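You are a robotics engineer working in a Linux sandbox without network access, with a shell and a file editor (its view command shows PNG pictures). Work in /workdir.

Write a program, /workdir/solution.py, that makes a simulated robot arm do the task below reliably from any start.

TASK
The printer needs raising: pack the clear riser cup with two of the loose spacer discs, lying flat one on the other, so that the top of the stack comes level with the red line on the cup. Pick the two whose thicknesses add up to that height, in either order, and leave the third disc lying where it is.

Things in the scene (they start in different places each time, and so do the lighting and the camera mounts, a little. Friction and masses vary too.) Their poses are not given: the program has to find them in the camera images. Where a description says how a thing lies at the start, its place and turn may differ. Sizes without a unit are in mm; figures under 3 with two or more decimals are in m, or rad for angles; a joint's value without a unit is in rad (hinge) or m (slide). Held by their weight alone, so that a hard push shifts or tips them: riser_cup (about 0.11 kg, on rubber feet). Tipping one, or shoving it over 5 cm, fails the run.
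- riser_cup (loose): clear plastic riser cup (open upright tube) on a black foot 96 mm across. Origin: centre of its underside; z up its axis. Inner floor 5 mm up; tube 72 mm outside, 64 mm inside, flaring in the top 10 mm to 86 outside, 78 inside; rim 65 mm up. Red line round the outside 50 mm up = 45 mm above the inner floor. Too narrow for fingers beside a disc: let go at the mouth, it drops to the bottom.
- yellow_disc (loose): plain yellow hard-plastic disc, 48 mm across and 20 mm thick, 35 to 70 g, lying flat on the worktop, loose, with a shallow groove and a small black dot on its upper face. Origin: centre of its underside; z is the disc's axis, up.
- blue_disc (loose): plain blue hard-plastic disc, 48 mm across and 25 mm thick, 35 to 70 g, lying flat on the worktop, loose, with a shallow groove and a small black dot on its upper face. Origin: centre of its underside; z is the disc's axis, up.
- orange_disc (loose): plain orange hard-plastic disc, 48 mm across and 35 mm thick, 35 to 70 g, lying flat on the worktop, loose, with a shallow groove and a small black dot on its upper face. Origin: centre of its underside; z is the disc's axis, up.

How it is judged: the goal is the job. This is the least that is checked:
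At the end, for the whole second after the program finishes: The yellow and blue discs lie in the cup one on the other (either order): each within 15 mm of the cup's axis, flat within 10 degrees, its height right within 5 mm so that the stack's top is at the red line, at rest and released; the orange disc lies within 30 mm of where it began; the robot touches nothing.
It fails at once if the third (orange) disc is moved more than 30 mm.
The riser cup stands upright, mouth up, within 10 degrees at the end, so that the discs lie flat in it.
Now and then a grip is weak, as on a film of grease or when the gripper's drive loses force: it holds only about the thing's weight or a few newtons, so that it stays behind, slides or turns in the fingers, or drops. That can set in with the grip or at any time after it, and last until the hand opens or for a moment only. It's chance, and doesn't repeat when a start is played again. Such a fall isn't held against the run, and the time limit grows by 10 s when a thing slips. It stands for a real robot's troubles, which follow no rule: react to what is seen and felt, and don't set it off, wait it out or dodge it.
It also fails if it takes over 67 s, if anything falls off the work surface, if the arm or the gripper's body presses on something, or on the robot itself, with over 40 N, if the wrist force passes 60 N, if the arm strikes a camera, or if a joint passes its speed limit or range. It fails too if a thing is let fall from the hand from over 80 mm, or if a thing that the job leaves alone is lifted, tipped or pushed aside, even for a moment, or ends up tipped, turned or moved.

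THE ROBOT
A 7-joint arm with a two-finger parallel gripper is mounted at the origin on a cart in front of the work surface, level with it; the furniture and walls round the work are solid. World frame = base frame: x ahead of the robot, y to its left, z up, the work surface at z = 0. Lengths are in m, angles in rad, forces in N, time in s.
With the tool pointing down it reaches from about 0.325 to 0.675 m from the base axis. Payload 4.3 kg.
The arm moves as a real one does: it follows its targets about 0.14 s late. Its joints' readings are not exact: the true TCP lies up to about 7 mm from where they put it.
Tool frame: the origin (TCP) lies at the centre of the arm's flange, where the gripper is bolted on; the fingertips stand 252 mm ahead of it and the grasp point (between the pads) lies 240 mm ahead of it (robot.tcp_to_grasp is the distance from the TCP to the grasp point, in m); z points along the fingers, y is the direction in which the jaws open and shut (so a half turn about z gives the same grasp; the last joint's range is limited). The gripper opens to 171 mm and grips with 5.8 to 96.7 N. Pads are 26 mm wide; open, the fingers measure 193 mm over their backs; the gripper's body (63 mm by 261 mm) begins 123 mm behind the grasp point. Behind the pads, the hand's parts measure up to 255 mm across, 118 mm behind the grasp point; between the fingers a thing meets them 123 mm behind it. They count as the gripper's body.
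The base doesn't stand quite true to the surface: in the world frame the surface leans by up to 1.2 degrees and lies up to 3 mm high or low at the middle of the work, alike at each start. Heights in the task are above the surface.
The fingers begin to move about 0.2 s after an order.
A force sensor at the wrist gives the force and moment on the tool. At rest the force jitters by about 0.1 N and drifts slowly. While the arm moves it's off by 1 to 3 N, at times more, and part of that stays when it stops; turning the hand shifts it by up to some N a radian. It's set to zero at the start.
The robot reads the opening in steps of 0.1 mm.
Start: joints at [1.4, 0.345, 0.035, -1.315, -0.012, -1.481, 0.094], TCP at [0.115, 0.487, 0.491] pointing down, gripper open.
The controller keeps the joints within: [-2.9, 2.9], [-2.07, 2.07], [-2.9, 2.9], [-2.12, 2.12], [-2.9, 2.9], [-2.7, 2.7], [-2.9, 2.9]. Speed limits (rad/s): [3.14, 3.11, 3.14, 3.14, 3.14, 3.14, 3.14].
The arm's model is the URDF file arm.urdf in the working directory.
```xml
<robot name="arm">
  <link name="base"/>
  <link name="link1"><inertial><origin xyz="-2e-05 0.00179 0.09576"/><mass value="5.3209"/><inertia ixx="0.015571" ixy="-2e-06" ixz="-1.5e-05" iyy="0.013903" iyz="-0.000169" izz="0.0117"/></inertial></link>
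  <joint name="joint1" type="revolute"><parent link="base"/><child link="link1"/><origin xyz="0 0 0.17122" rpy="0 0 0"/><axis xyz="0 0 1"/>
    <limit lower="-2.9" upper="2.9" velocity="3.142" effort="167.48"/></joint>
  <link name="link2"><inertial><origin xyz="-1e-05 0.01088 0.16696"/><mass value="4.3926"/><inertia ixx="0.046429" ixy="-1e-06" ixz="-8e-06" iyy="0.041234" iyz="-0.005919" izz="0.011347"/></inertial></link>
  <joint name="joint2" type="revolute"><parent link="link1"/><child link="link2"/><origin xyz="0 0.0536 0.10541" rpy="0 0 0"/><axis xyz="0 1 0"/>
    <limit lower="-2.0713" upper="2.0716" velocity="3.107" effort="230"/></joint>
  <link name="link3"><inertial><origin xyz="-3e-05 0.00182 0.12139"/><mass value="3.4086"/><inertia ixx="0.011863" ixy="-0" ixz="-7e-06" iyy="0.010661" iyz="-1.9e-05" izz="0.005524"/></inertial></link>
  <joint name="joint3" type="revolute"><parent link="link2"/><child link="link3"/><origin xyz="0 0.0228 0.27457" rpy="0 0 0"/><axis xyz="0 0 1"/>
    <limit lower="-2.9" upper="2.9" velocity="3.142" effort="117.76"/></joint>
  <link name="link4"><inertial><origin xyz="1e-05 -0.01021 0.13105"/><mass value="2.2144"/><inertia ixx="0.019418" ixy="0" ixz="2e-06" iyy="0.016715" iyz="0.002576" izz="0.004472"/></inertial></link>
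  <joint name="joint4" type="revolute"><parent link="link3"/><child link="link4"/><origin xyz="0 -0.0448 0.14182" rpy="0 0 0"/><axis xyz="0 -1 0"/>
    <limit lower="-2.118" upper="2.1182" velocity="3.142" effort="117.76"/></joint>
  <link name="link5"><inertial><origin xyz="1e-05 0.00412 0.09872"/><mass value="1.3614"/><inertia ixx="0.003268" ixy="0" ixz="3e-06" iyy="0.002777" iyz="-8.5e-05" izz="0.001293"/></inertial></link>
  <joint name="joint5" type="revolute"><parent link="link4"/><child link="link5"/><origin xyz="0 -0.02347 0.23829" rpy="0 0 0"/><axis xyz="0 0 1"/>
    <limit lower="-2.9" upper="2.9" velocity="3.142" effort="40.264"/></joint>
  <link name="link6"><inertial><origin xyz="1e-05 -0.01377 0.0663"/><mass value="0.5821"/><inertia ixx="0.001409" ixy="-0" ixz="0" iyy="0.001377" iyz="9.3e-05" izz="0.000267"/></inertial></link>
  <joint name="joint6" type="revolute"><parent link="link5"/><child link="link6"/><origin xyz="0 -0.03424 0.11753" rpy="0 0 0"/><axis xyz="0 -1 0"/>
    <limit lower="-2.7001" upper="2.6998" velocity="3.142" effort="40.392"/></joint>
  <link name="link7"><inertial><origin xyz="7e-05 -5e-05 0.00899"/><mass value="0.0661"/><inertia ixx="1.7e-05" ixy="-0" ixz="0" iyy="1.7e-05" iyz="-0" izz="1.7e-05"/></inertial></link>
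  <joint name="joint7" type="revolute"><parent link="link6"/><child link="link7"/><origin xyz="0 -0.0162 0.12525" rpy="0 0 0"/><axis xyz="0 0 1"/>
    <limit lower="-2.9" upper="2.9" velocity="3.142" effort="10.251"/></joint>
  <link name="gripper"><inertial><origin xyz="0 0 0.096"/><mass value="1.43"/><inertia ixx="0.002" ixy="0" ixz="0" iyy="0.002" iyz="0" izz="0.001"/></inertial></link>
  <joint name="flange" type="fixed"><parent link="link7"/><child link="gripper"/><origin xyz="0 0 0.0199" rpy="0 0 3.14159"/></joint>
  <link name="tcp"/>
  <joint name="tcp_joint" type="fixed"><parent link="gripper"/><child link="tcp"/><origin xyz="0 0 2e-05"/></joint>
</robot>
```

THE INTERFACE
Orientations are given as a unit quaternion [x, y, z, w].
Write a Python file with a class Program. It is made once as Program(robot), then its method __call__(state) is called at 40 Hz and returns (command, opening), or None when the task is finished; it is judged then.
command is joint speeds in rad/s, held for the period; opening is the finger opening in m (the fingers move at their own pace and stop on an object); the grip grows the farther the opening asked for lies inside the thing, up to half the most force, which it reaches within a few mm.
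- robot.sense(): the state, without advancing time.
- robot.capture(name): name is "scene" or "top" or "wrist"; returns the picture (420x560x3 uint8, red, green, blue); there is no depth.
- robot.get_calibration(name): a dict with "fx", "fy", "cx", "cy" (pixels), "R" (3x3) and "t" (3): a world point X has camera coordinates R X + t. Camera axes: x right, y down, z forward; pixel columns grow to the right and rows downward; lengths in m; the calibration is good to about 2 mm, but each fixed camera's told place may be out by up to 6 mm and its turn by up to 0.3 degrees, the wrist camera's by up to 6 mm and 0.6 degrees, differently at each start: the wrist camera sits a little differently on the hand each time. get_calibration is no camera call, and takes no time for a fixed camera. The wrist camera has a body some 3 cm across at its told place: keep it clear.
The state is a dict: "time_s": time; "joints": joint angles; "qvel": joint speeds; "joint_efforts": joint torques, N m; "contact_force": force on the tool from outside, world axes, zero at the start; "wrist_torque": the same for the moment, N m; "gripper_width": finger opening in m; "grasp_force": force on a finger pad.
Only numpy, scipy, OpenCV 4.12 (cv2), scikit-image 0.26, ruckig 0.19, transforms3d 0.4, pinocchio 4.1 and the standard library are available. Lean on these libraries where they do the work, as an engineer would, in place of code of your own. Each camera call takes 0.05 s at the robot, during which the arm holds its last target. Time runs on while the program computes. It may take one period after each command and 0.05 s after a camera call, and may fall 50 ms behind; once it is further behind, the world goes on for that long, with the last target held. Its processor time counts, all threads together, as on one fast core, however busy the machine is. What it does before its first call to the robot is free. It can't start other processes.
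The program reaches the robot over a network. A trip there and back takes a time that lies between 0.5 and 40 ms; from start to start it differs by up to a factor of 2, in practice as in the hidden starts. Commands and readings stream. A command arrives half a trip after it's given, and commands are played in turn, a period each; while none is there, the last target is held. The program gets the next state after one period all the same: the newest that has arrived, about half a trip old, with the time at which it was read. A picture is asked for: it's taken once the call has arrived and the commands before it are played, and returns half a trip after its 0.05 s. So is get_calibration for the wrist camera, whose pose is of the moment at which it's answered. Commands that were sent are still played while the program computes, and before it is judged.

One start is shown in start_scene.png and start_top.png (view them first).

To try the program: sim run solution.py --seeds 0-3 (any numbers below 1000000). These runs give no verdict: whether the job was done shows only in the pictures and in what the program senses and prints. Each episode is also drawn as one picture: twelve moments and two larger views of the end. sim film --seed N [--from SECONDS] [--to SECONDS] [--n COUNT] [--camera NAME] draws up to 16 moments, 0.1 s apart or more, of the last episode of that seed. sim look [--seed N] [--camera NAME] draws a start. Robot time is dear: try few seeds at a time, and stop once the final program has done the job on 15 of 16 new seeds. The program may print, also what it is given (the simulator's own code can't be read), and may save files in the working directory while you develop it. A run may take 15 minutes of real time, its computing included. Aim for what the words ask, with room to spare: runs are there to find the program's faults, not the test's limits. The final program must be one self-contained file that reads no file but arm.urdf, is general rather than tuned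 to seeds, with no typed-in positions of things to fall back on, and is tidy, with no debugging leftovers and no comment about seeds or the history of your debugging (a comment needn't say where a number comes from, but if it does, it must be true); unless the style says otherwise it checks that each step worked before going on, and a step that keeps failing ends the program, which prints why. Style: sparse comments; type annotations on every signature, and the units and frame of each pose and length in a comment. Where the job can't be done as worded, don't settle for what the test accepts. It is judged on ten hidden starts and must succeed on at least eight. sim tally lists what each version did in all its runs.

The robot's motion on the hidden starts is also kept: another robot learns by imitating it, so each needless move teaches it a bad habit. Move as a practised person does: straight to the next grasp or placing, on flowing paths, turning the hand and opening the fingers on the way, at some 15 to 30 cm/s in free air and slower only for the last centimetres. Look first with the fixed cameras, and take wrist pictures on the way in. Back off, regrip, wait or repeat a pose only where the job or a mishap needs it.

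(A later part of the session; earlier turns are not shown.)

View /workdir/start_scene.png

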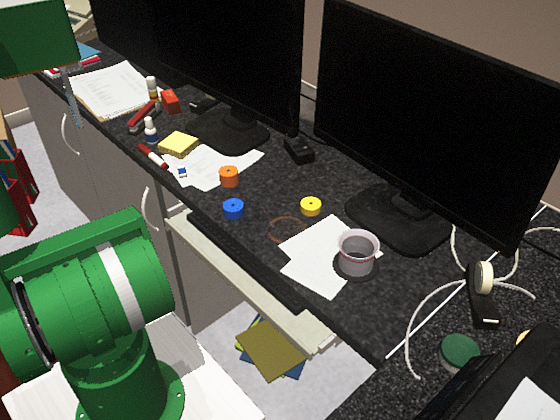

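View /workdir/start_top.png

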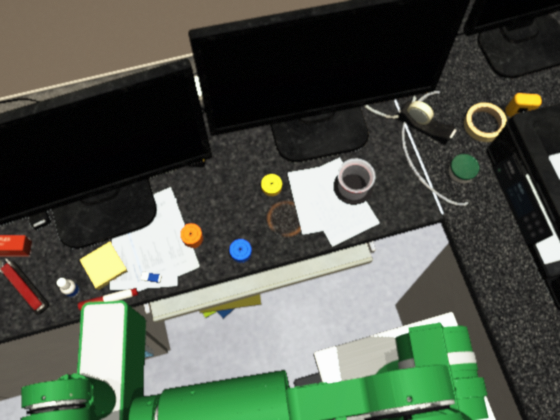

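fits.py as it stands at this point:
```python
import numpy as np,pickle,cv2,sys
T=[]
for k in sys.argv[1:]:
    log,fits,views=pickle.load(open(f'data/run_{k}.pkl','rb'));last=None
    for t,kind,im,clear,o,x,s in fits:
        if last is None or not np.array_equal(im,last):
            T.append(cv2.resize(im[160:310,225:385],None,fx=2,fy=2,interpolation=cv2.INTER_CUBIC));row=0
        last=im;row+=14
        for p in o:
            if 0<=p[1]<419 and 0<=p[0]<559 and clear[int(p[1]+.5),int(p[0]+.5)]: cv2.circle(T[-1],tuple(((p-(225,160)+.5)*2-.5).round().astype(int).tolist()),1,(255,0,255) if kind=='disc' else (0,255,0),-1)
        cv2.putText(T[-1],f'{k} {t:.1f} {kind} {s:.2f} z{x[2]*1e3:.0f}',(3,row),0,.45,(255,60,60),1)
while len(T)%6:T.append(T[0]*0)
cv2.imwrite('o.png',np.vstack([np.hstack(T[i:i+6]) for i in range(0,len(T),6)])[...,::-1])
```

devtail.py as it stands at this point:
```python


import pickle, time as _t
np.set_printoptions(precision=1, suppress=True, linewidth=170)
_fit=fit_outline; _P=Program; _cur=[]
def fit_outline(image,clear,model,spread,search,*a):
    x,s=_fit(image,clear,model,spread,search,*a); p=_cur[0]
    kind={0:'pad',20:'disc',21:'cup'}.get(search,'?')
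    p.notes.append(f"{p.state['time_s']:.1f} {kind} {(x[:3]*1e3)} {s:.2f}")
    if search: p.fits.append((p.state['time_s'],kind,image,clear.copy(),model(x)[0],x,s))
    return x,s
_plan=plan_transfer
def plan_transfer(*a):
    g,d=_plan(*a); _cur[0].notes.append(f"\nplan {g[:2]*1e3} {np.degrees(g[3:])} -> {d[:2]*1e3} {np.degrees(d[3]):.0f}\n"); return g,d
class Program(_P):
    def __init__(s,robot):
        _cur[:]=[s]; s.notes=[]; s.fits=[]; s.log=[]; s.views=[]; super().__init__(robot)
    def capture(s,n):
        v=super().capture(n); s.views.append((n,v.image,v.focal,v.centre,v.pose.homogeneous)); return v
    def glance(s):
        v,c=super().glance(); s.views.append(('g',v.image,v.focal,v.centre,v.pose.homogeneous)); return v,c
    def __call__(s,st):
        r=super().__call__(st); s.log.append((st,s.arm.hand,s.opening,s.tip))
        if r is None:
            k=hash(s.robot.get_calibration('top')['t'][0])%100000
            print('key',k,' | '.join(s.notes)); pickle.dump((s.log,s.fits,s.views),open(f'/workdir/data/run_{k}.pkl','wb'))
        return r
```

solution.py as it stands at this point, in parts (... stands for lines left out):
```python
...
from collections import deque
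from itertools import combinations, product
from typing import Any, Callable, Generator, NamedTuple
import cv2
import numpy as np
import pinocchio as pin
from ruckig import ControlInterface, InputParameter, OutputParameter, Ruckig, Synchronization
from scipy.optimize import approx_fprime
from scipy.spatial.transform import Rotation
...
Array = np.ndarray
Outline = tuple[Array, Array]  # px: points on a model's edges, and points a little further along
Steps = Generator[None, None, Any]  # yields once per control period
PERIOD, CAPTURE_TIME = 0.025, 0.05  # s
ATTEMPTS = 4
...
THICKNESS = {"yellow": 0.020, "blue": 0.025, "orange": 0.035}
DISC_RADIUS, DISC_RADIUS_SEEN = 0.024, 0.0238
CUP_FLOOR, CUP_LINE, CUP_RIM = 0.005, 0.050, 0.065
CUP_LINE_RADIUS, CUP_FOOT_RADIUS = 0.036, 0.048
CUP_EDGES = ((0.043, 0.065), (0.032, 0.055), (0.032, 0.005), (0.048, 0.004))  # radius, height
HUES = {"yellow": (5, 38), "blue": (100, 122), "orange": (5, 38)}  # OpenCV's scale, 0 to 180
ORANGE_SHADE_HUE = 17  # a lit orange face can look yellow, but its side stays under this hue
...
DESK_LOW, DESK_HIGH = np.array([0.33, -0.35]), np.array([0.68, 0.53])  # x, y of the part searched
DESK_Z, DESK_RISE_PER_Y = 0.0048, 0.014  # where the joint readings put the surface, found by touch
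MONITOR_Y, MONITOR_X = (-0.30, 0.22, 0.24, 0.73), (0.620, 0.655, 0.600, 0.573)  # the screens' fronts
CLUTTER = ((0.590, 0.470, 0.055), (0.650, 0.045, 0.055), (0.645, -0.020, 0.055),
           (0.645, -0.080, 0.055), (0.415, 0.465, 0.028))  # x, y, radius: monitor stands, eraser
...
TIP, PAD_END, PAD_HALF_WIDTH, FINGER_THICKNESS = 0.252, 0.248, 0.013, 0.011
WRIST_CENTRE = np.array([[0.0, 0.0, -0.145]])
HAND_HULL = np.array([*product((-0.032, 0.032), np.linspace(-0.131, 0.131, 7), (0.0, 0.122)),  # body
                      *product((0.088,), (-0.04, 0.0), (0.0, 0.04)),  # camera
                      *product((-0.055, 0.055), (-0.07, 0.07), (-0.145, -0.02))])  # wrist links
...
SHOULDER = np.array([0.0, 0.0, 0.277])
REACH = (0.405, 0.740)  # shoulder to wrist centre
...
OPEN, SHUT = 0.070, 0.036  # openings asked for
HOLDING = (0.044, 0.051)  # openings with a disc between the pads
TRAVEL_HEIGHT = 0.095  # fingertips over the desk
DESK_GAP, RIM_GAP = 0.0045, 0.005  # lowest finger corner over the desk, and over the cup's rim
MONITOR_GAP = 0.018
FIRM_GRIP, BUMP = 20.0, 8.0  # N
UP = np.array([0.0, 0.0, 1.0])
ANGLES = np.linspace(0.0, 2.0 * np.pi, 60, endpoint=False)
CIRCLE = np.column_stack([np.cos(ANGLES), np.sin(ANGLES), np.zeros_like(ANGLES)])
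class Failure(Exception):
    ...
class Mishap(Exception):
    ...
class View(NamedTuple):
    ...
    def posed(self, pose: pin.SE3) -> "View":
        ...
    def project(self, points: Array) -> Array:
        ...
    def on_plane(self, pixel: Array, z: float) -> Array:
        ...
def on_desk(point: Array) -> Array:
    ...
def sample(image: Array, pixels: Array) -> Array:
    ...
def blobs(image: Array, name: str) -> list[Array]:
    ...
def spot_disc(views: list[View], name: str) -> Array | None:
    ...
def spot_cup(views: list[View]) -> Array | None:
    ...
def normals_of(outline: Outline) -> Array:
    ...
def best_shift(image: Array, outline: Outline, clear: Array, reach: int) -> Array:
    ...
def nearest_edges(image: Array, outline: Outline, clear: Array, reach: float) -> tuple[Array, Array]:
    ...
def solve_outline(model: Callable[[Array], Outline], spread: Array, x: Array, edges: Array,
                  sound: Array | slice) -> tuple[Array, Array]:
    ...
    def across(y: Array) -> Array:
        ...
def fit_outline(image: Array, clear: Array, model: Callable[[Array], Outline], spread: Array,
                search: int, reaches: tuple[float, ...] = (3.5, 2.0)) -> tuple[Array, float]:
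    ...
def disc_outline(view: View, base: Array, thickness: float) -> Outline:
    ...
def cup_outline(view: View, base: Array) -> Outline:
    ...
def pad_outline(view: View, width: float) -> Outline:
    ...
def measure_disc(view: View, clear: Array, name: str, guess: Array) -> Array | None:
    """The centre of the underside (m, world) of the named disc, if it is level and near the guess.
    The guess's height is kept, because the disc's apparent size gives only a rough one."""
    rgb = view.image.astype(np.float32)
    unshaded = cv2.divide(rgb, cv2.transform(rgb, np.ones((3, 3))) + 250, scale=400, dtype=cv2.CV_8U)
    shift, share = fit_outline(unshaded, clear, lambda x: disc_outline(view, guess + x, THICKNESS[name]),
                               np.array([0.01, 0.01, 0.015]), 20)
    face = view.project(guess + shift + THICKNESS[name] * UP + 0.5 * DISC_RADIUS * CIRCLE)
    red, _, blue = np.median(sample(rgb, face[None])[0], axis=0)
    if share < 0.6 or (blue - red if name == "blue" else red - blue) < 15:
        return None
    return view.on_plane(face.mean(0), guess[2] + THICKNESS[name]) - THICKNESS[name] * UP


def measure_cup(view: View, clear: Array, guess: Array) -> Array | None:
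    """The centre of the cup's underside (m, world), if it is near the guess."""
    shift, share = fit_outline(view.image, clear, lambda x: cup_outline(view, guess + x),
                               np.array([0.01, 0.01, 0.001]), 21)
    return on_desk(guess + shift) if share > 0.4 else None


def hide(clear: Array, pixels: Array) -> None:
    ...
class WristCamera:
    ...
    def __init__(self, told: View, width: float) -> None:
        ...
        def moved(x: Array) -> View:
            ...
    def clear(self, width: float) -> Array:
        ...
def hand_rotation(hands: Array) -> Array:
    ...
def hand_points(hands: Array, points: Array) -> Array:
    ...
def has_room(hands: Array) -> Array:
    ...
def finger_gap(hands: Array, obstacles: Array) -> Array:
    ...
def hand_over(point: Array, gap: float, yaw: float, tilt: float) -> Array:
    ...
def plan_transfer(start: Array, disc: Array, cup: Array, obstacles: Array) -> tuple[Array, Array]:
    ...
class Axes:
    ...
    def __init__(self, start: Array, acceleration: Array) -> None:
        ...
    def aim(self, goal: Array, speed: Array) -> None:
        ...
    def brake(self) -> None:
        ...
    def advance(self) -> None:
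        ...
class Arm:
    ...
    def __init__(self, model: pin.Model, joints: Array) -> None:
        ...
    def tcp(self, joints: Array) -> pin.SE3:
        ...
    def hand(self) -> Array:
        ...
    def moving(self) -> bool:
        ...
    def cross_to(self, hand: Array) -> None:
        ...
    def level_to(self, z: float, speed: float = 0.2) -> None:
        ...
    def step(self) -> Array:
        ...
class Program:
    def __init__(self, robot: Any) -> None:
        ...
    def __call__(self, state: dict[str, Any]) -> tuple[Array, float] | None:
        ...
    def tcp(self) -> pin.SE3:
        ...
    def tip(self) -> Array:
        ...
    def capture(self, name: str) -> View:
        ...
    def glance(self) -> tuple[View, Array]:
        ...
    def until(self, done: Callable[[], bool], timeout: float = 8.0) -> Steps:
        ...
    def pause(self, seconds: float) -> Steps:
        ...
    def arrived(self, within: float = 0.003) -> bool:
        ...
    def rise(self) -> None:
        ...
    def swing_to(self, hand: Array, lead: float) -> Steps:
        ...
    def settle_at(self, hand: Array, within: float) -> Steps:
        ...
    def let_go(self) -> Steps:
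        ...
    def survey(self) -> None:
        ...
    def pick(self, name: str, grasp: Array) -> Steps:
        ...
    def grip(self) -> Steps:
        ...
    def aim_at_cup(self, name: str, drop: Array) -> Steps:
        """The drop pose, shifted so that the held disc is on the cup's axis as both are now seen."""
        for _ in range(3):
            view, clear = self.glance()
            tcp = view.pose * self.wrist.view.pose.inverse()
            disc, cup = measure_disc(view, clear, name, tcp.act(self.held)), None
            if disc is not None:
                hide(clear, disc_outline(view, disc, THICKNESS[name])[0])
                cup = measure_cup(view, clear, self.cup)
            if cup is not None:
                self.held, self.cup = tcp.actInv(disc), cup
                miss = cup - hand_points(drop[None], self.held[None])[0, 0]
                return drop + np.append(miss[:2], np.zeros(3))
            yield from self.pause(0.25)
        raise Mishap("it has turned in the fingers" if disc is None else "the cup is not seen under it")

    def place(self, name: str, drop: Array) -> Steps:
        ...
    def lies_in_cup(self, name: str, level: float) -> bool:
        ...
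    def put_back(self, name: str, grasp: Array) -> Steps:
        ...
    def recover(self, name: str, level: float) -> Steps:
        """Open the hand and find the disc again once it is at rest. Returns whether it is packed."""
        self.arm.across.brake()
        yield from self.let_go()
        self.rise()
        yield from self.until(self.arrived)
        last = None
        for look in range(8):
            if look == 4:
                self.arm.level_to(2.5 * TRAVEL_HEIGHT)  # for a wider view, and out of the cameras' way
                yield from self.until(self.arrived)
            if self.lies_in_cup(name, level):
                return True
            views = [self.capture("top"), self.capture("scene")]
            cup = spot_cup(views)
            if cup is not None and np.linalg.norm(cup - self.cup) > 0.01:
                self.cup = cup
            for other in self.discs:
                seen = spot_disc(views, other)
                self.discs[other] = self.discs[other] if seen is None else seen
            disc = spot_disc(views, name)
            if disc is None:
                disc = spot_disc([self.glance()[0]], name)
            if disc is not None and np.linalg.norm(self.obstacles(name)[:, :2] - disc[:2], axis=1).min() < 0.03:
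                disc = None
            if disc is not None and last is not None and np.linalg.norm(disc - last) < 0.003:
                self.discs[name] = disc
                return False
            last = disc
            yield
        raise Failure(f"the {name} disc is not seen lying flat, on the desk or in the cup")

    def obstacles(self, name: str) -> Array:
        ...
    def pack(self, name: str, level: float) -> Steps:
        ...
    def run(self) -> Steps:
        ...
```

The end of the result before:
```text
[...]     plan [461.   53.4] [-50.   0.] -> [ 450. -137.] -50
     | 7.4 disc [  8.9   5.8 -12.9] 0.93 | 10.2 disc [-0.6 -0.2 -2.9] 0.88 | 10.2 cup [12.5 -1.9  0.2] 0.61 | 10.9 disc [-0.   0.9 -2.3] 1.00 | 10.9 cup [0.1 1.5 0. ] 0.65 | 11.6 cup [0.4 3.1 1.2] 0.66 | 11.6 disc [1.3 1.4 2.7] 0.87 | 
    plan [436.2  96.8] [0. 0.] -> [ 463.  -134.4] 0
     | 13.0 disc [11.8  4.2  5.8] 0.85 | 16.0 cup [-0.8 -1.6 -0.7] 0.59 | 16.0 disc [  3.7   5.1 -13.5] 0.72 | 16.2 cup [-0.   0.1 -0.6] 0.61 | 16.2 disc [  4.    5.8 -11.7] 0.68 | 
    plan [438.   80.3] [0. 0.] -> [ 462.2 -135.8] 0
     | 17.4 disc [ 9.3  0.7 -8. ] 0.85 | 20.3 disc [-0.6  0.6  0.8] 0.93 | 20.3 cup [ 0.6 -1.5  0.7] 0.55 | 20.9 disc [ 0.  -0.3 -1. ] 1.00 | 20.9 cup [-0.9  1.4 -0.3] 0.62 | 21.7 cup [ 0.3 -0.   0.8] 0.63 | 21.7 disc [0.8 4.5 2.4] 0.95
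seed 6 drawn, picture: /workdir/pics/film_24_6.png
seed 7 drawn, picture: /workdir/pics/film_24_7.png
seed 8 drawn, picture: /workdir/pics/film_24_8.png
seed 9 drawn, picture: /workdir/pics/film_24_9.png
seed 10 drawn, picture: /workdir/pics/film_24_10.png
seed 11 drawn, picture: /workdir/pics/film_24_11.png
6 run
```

```bash
cd /workdir; python fits.py 20896 84288
```

View /workdir/o.png

View /workdir/pics/film_24_10.png

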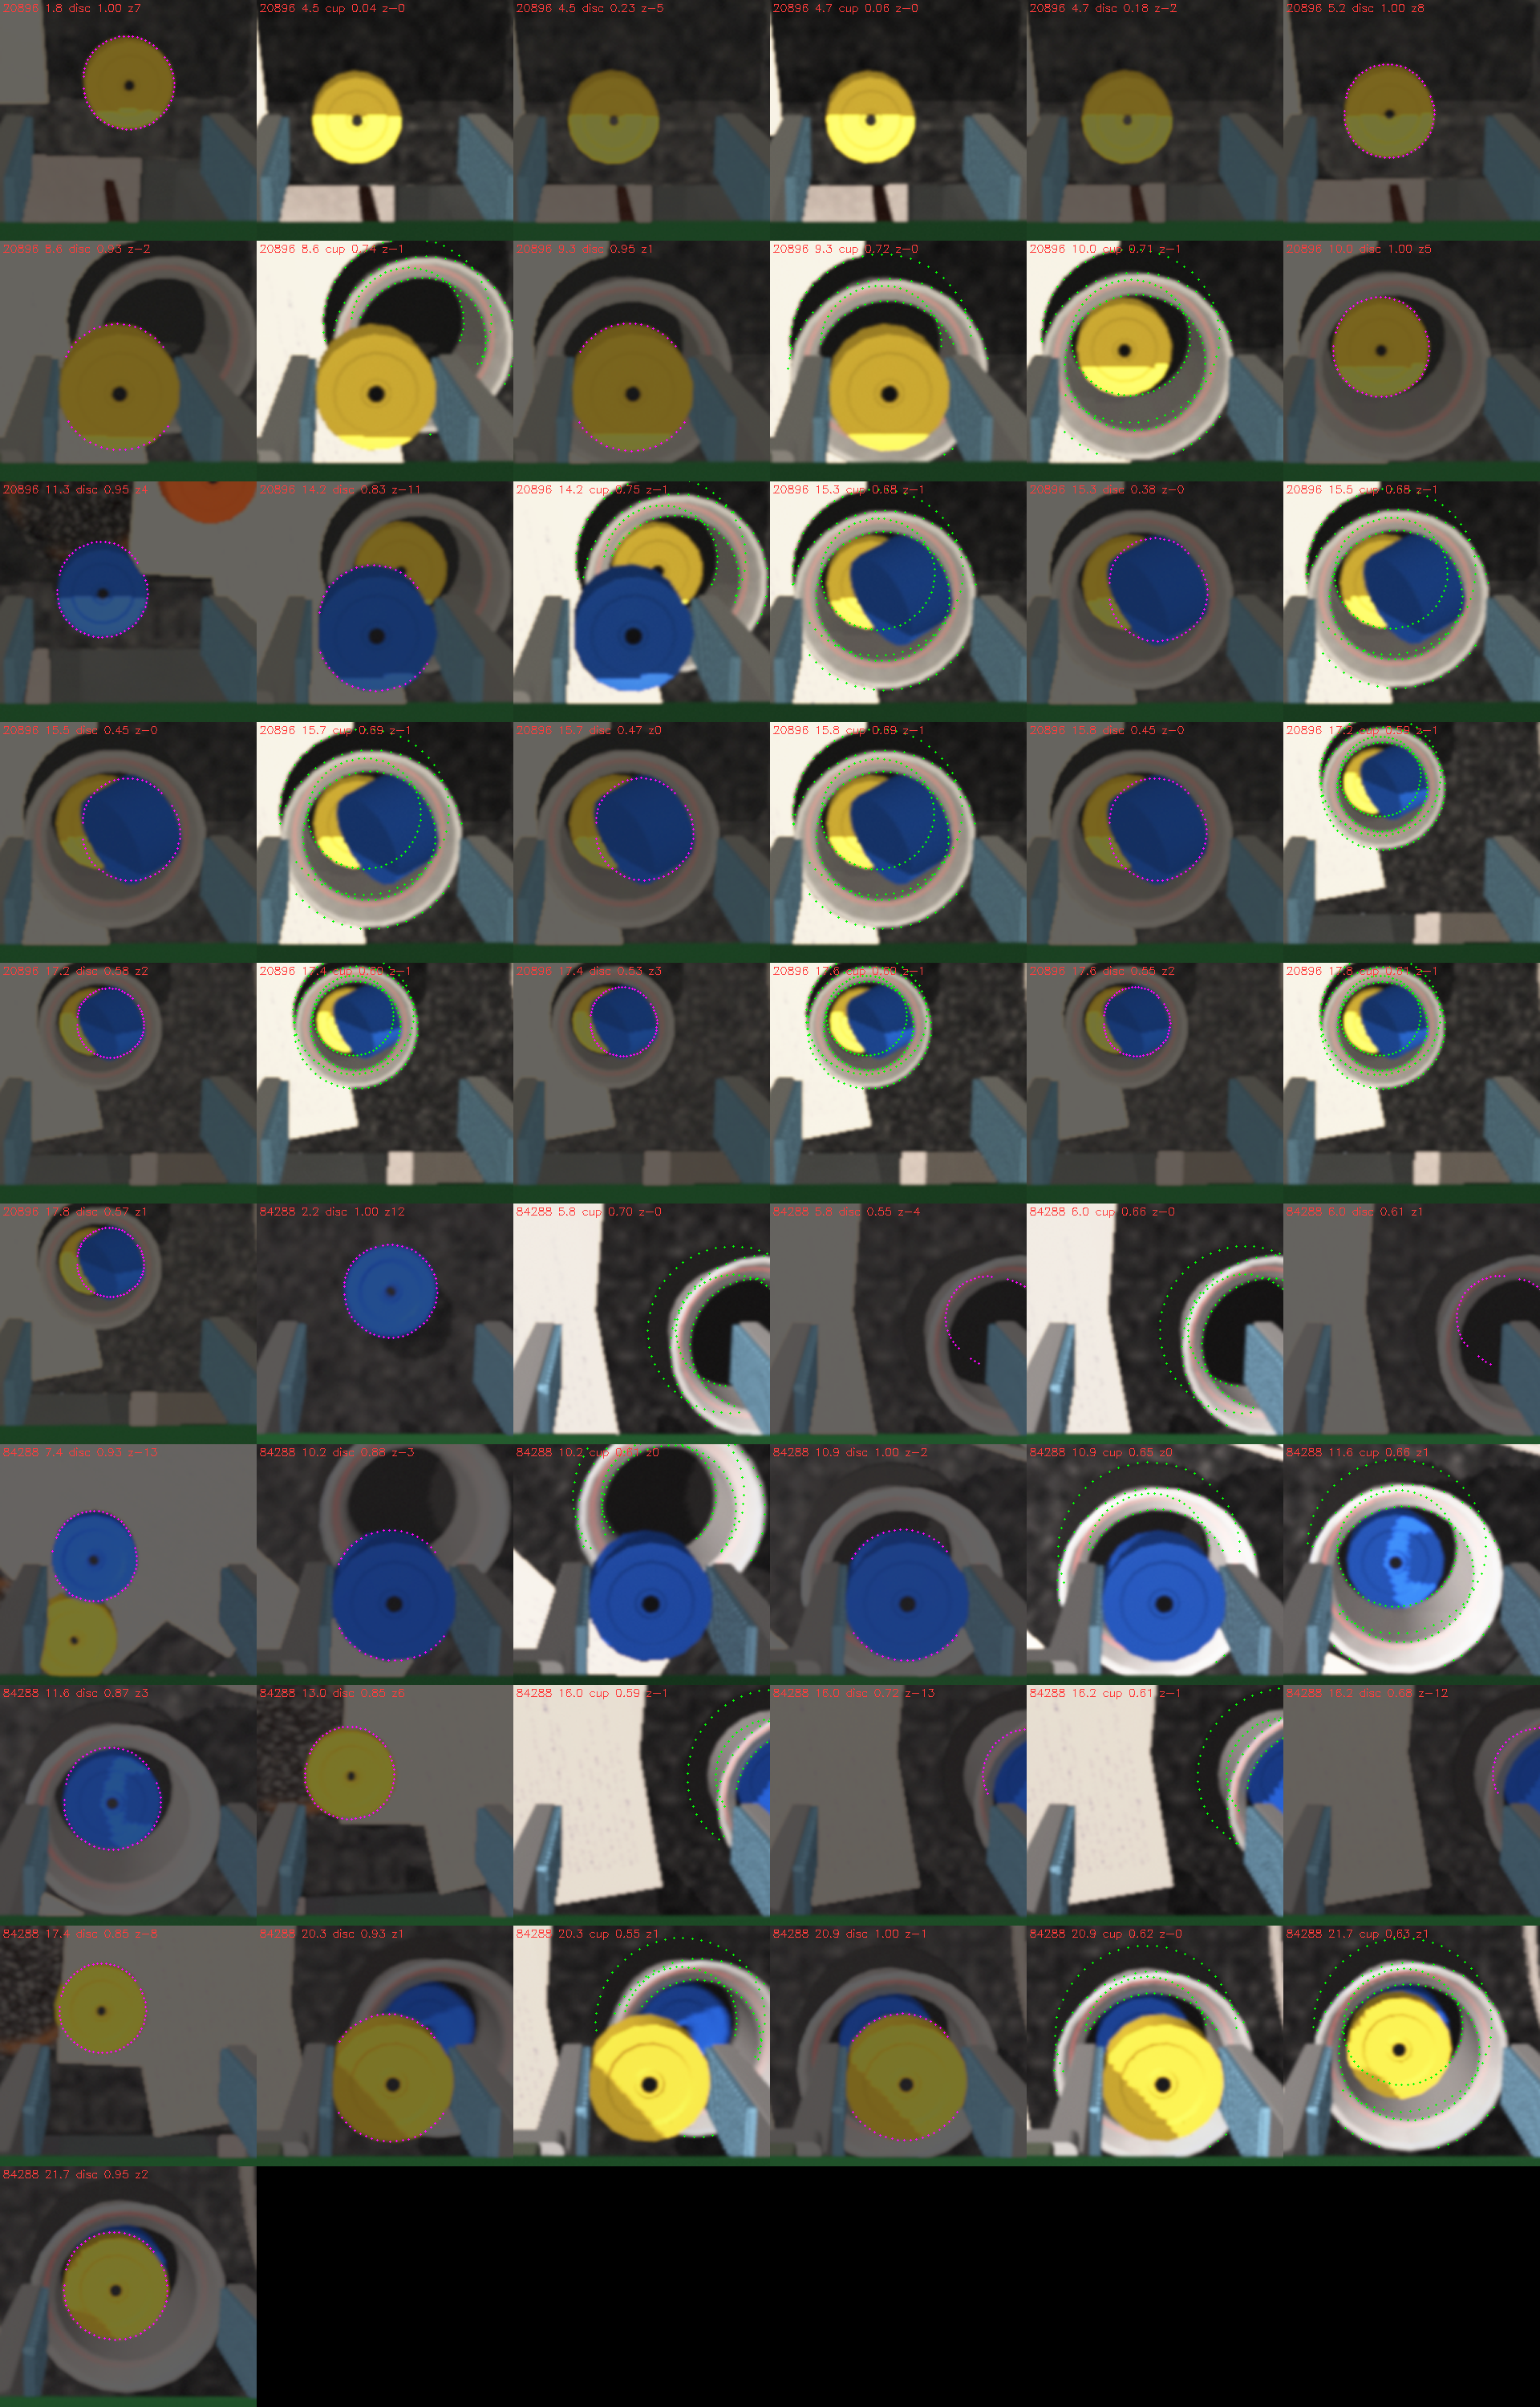

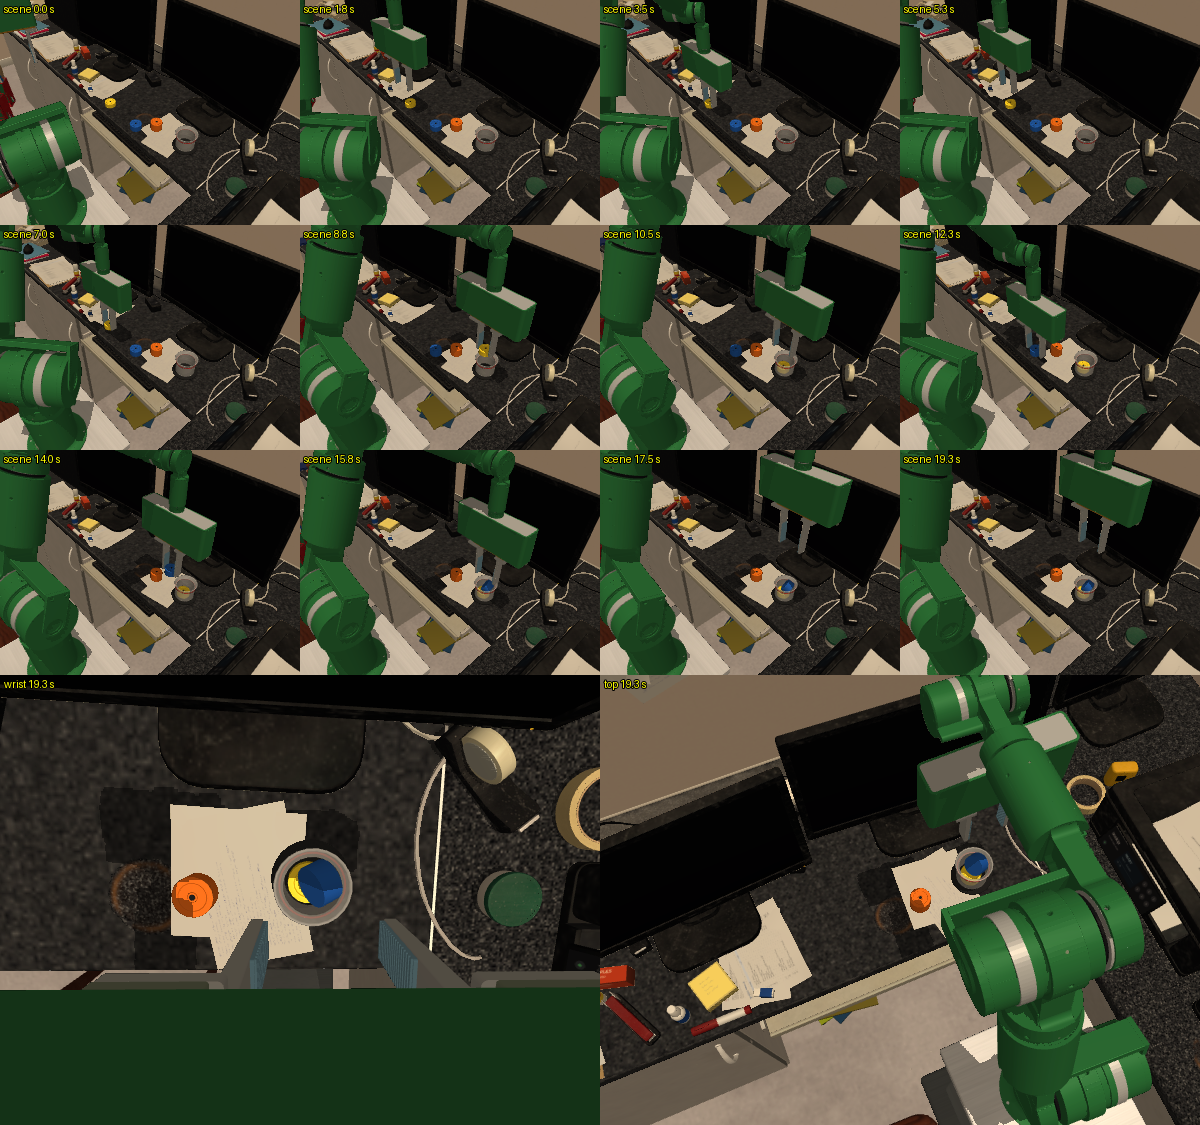

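```bash
cd /workdir; sed -i 's/0.015\]), 20)/0.015]), 26)/; s/0.001\]), 21)/0.001]), 27)/; s/np.linalg.norm(cup - self.cup) > 0.01:/np.linalg.norm(cup - self.cup) > 0.018:  # beyond the cameras'"'"' error/' solution.py; sed -i "s/20:'disc',21:'cup'/26:'disc',27:'cup'/" devtail.py
cat > inject2.py <<'E'


_Q=Program
class Program(_Q):
    """Test harness: aims 3 mm into the desk, reports one weak grip, and rejects one held disc."""
    n=0
    def pick(s,name,grasp):
        global DESK_GAP
        s.n+=1; DESK_GAP=-0.003 if s.n==1 else 0.0045
        try: yield from super().pick(name,grasp)
        finally: DESK_GAP=0.0045
    def let_go(s):
        s.weak=False; return super().let_go()
    def grip(s):
        s.weak=s.n==3; return super().grip()
    def aim_at_cup(s,name,drop):
        if s.n==1: raise Mishap('it has turned in the fingers')
        return super().aim_at_cup(name,drop)
    def __call__(s,st):
        if getattr(s,'weak',False): st=dict(st,grasp_force=min(st['grasp_force'],2.0))
        return super().__call__(st)
E
cat solution.py devtail.py inject2.py > devfault.py; sim run devfault.py --seeds 11; sim run dev.py --seeds 1
cat > sp.py <<'E'
import pickle,numpy as np,cv2,sys
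im=np.full((900,1500,3),255,'u1')
for r,k in enumerate(sys.argv[1:]):
    log,_,_=pickle.load(open(f'data/run_{k}.pkl','rb'))
    t=np.array([l[0]['time_s'] for l in log]);P=np.array([l[3] for l in log]);v=np.linalg.norm(np.gradient(P,t,axis=0),axis=1)
    for y,c in((v*1000,(0,0,255)),(P[:,2]*1500,(255,0,0)),(np.array([l[0]['gripper_width'] for l in log])*1500,(0,150,0)),(np.array([l[0]['contact_force'][2] for l in log])*8,(0,0,0))):
        cv2.polylines(im,[np.c_[t*60,420+450*r-y].astype('i4')],False,c,1)
cv2.imwrite('o.png',im)
E
python sp.py 84288 97248
```

View /workdir/o.png

```text
seed 11: ran (25.7 s)
  peaks (forces smoothed over 0.04 s; joint_speed as a share of its limit): {'wrist_N': 24.7, 'joint_speed': 0.27}
  printed:
    The blue disc: it has turned in the fingers.
    The grip is weak: opening to grip again.
    Done: the yellow and blue discs lie flat in the cup, up to the red line.
    key 84288 0.0 pad [ 3.6  0.2 -4.5] 1.00 | 
    plan [513.4 280.8] [0. 8.] -> [ 452. -137.] 0
     | 2.2 disc [10.9  3.3 11.9] 1.00 | 11.3 cup [-0.  22.1 -0.2] 0.11 | 11.3 disc [ -2.4   7.2 -14.3] 0.40 | 11.5 cup [-1.8 22.7 -0.4] 0.14 | 11.5 disc [ -3.7   7.3 -14.1] 0.45 | 
    plan [517.2 281.8] [10. 16.] -> [ 453. -137.] 0
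     | 12.3 disc [8.9 3.  8.6] 1.00 | 15.9 disc [-0.6  0.4  1.4] 1.00 | 15.9 cup [10.4 -4.3  0.6] 0.73 | 16.6 disc [0.5 0.3 1.2] 1.00 | 16.6 cup [ 0.2  1.6 -0. ] 0.80 | 17.3 cup [-0.6  3.4  0.4] 0.86 | 17.3 disc [-0.3  3.4  8.1] 1.00 | 
    plan [438.3  96.2] [0. 0.] -> [ 461.1 -136.3] 0
     | 18.6 disc [10.7  2.6  5.1] 0.86 | 22.7 disc [-0.5  0.6  0.8] 0.93 | 22.7 cup [ 0.7 -0.4  0.5] 0.57 | 23.4 disc [ 0.3 -0.2 -0.5] 1.00 | 23.4 cup [-0.8  1.3 -0.2] 0.64 | 24.1 cup [ 0.3 -0.   0.6] 0.59 | 24.1 disc [2.1 4.5 3.4] 0.98
seed 11 drawn, picture: /workdir/pics/film_25_11.png
1 run
seed 1: ran (26.92 s, 0.06 s of it while the program computed)
  peaks (forces smoothed over 0.04 s; joint_speed as a share of its limit): {'wrist_N': 2.22, 'joint_speed': 0.3}
  printed:
    The blue disc: the cup is not seen under it.
    The blue disc: it slipped from the fingers.
    Done: the yellow and blue discs lie flat in the cup, up to the red line.
    key 97248 0.0 pad [ 2.   5.7 -0.3] 0.90 | 
    plan [545.7 370.6] [20. 20.] -> [496.4  25.9] 20
     | 2.2 disc [ 1.2 -2.8 -2.7] 1.00 | 5.6 disc [-0.5 -0.5 -4. ] 0.93 | 5.6 cup [ 1.9 10.3 -0.1] 0.11 | 5.9 disc [-0.3 -0.1 -0.6] 1.03 | 5.9 cup [ 7.  -8.4  0. ] 0.16 | 6.1 disc [-0.4 -0.   0.1] 0.87 | 6.1 cup [ 5.9 -6.6 -0.1] 0.34 | 10.1 disc [0. 0. 0.] 0.00 | 10.2 disc [0. 0. 0.] 0.00 | 
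    plan [548.8 368.7] [10. 16.] -> [496.  25.] 0
     | 11.0 disc [-2.1 -2.3 -5.1] 0.98 | 13.3 disc [0. 0. 0.] 0.00 | 13.5 disc [0. 0. 0.] 0.00 | 
    plan [547.6 362.3] [10. 16.] -> [496.  25.] 0
     | 14.0 disc [-1.5 -1.3 -3.7] 0.97 | 17.4 disc [-0.2 -0.3 -2.3] 0.92 | 17.4 cup [ 5.1 -3.8  0. ] 0.67 | 18.0 disc [-0.1  0.3  1.1] 0.95 | 18.0 cup [-0.1 -0.5 -0.1] 0.74 | 18.8 disc [ 0.1 11.5  1.6] 1.00 | 
    plan [446.5 336.3] [0. 0.] -> [498.9  20.7] 0
     | 20.5 disc [-4.5 -0.5 -9.3] 0.82 | 23.8 disc [ 2.2 -0.1 -4. ] 0.98 | 23.8 cup [ 0.2  3.5 -0.9] 0.80 | 24.5 disc [0.2 0.2 1. ] 0.90 | 24.5 cup [-0.3 -0.4 -1.2] 0.78 | 25.3 disc [-2.9  6.6 -1.9] 0.83
seed 1 drawn, picture: /workdir/pics/film_26_1.png
1 run
```

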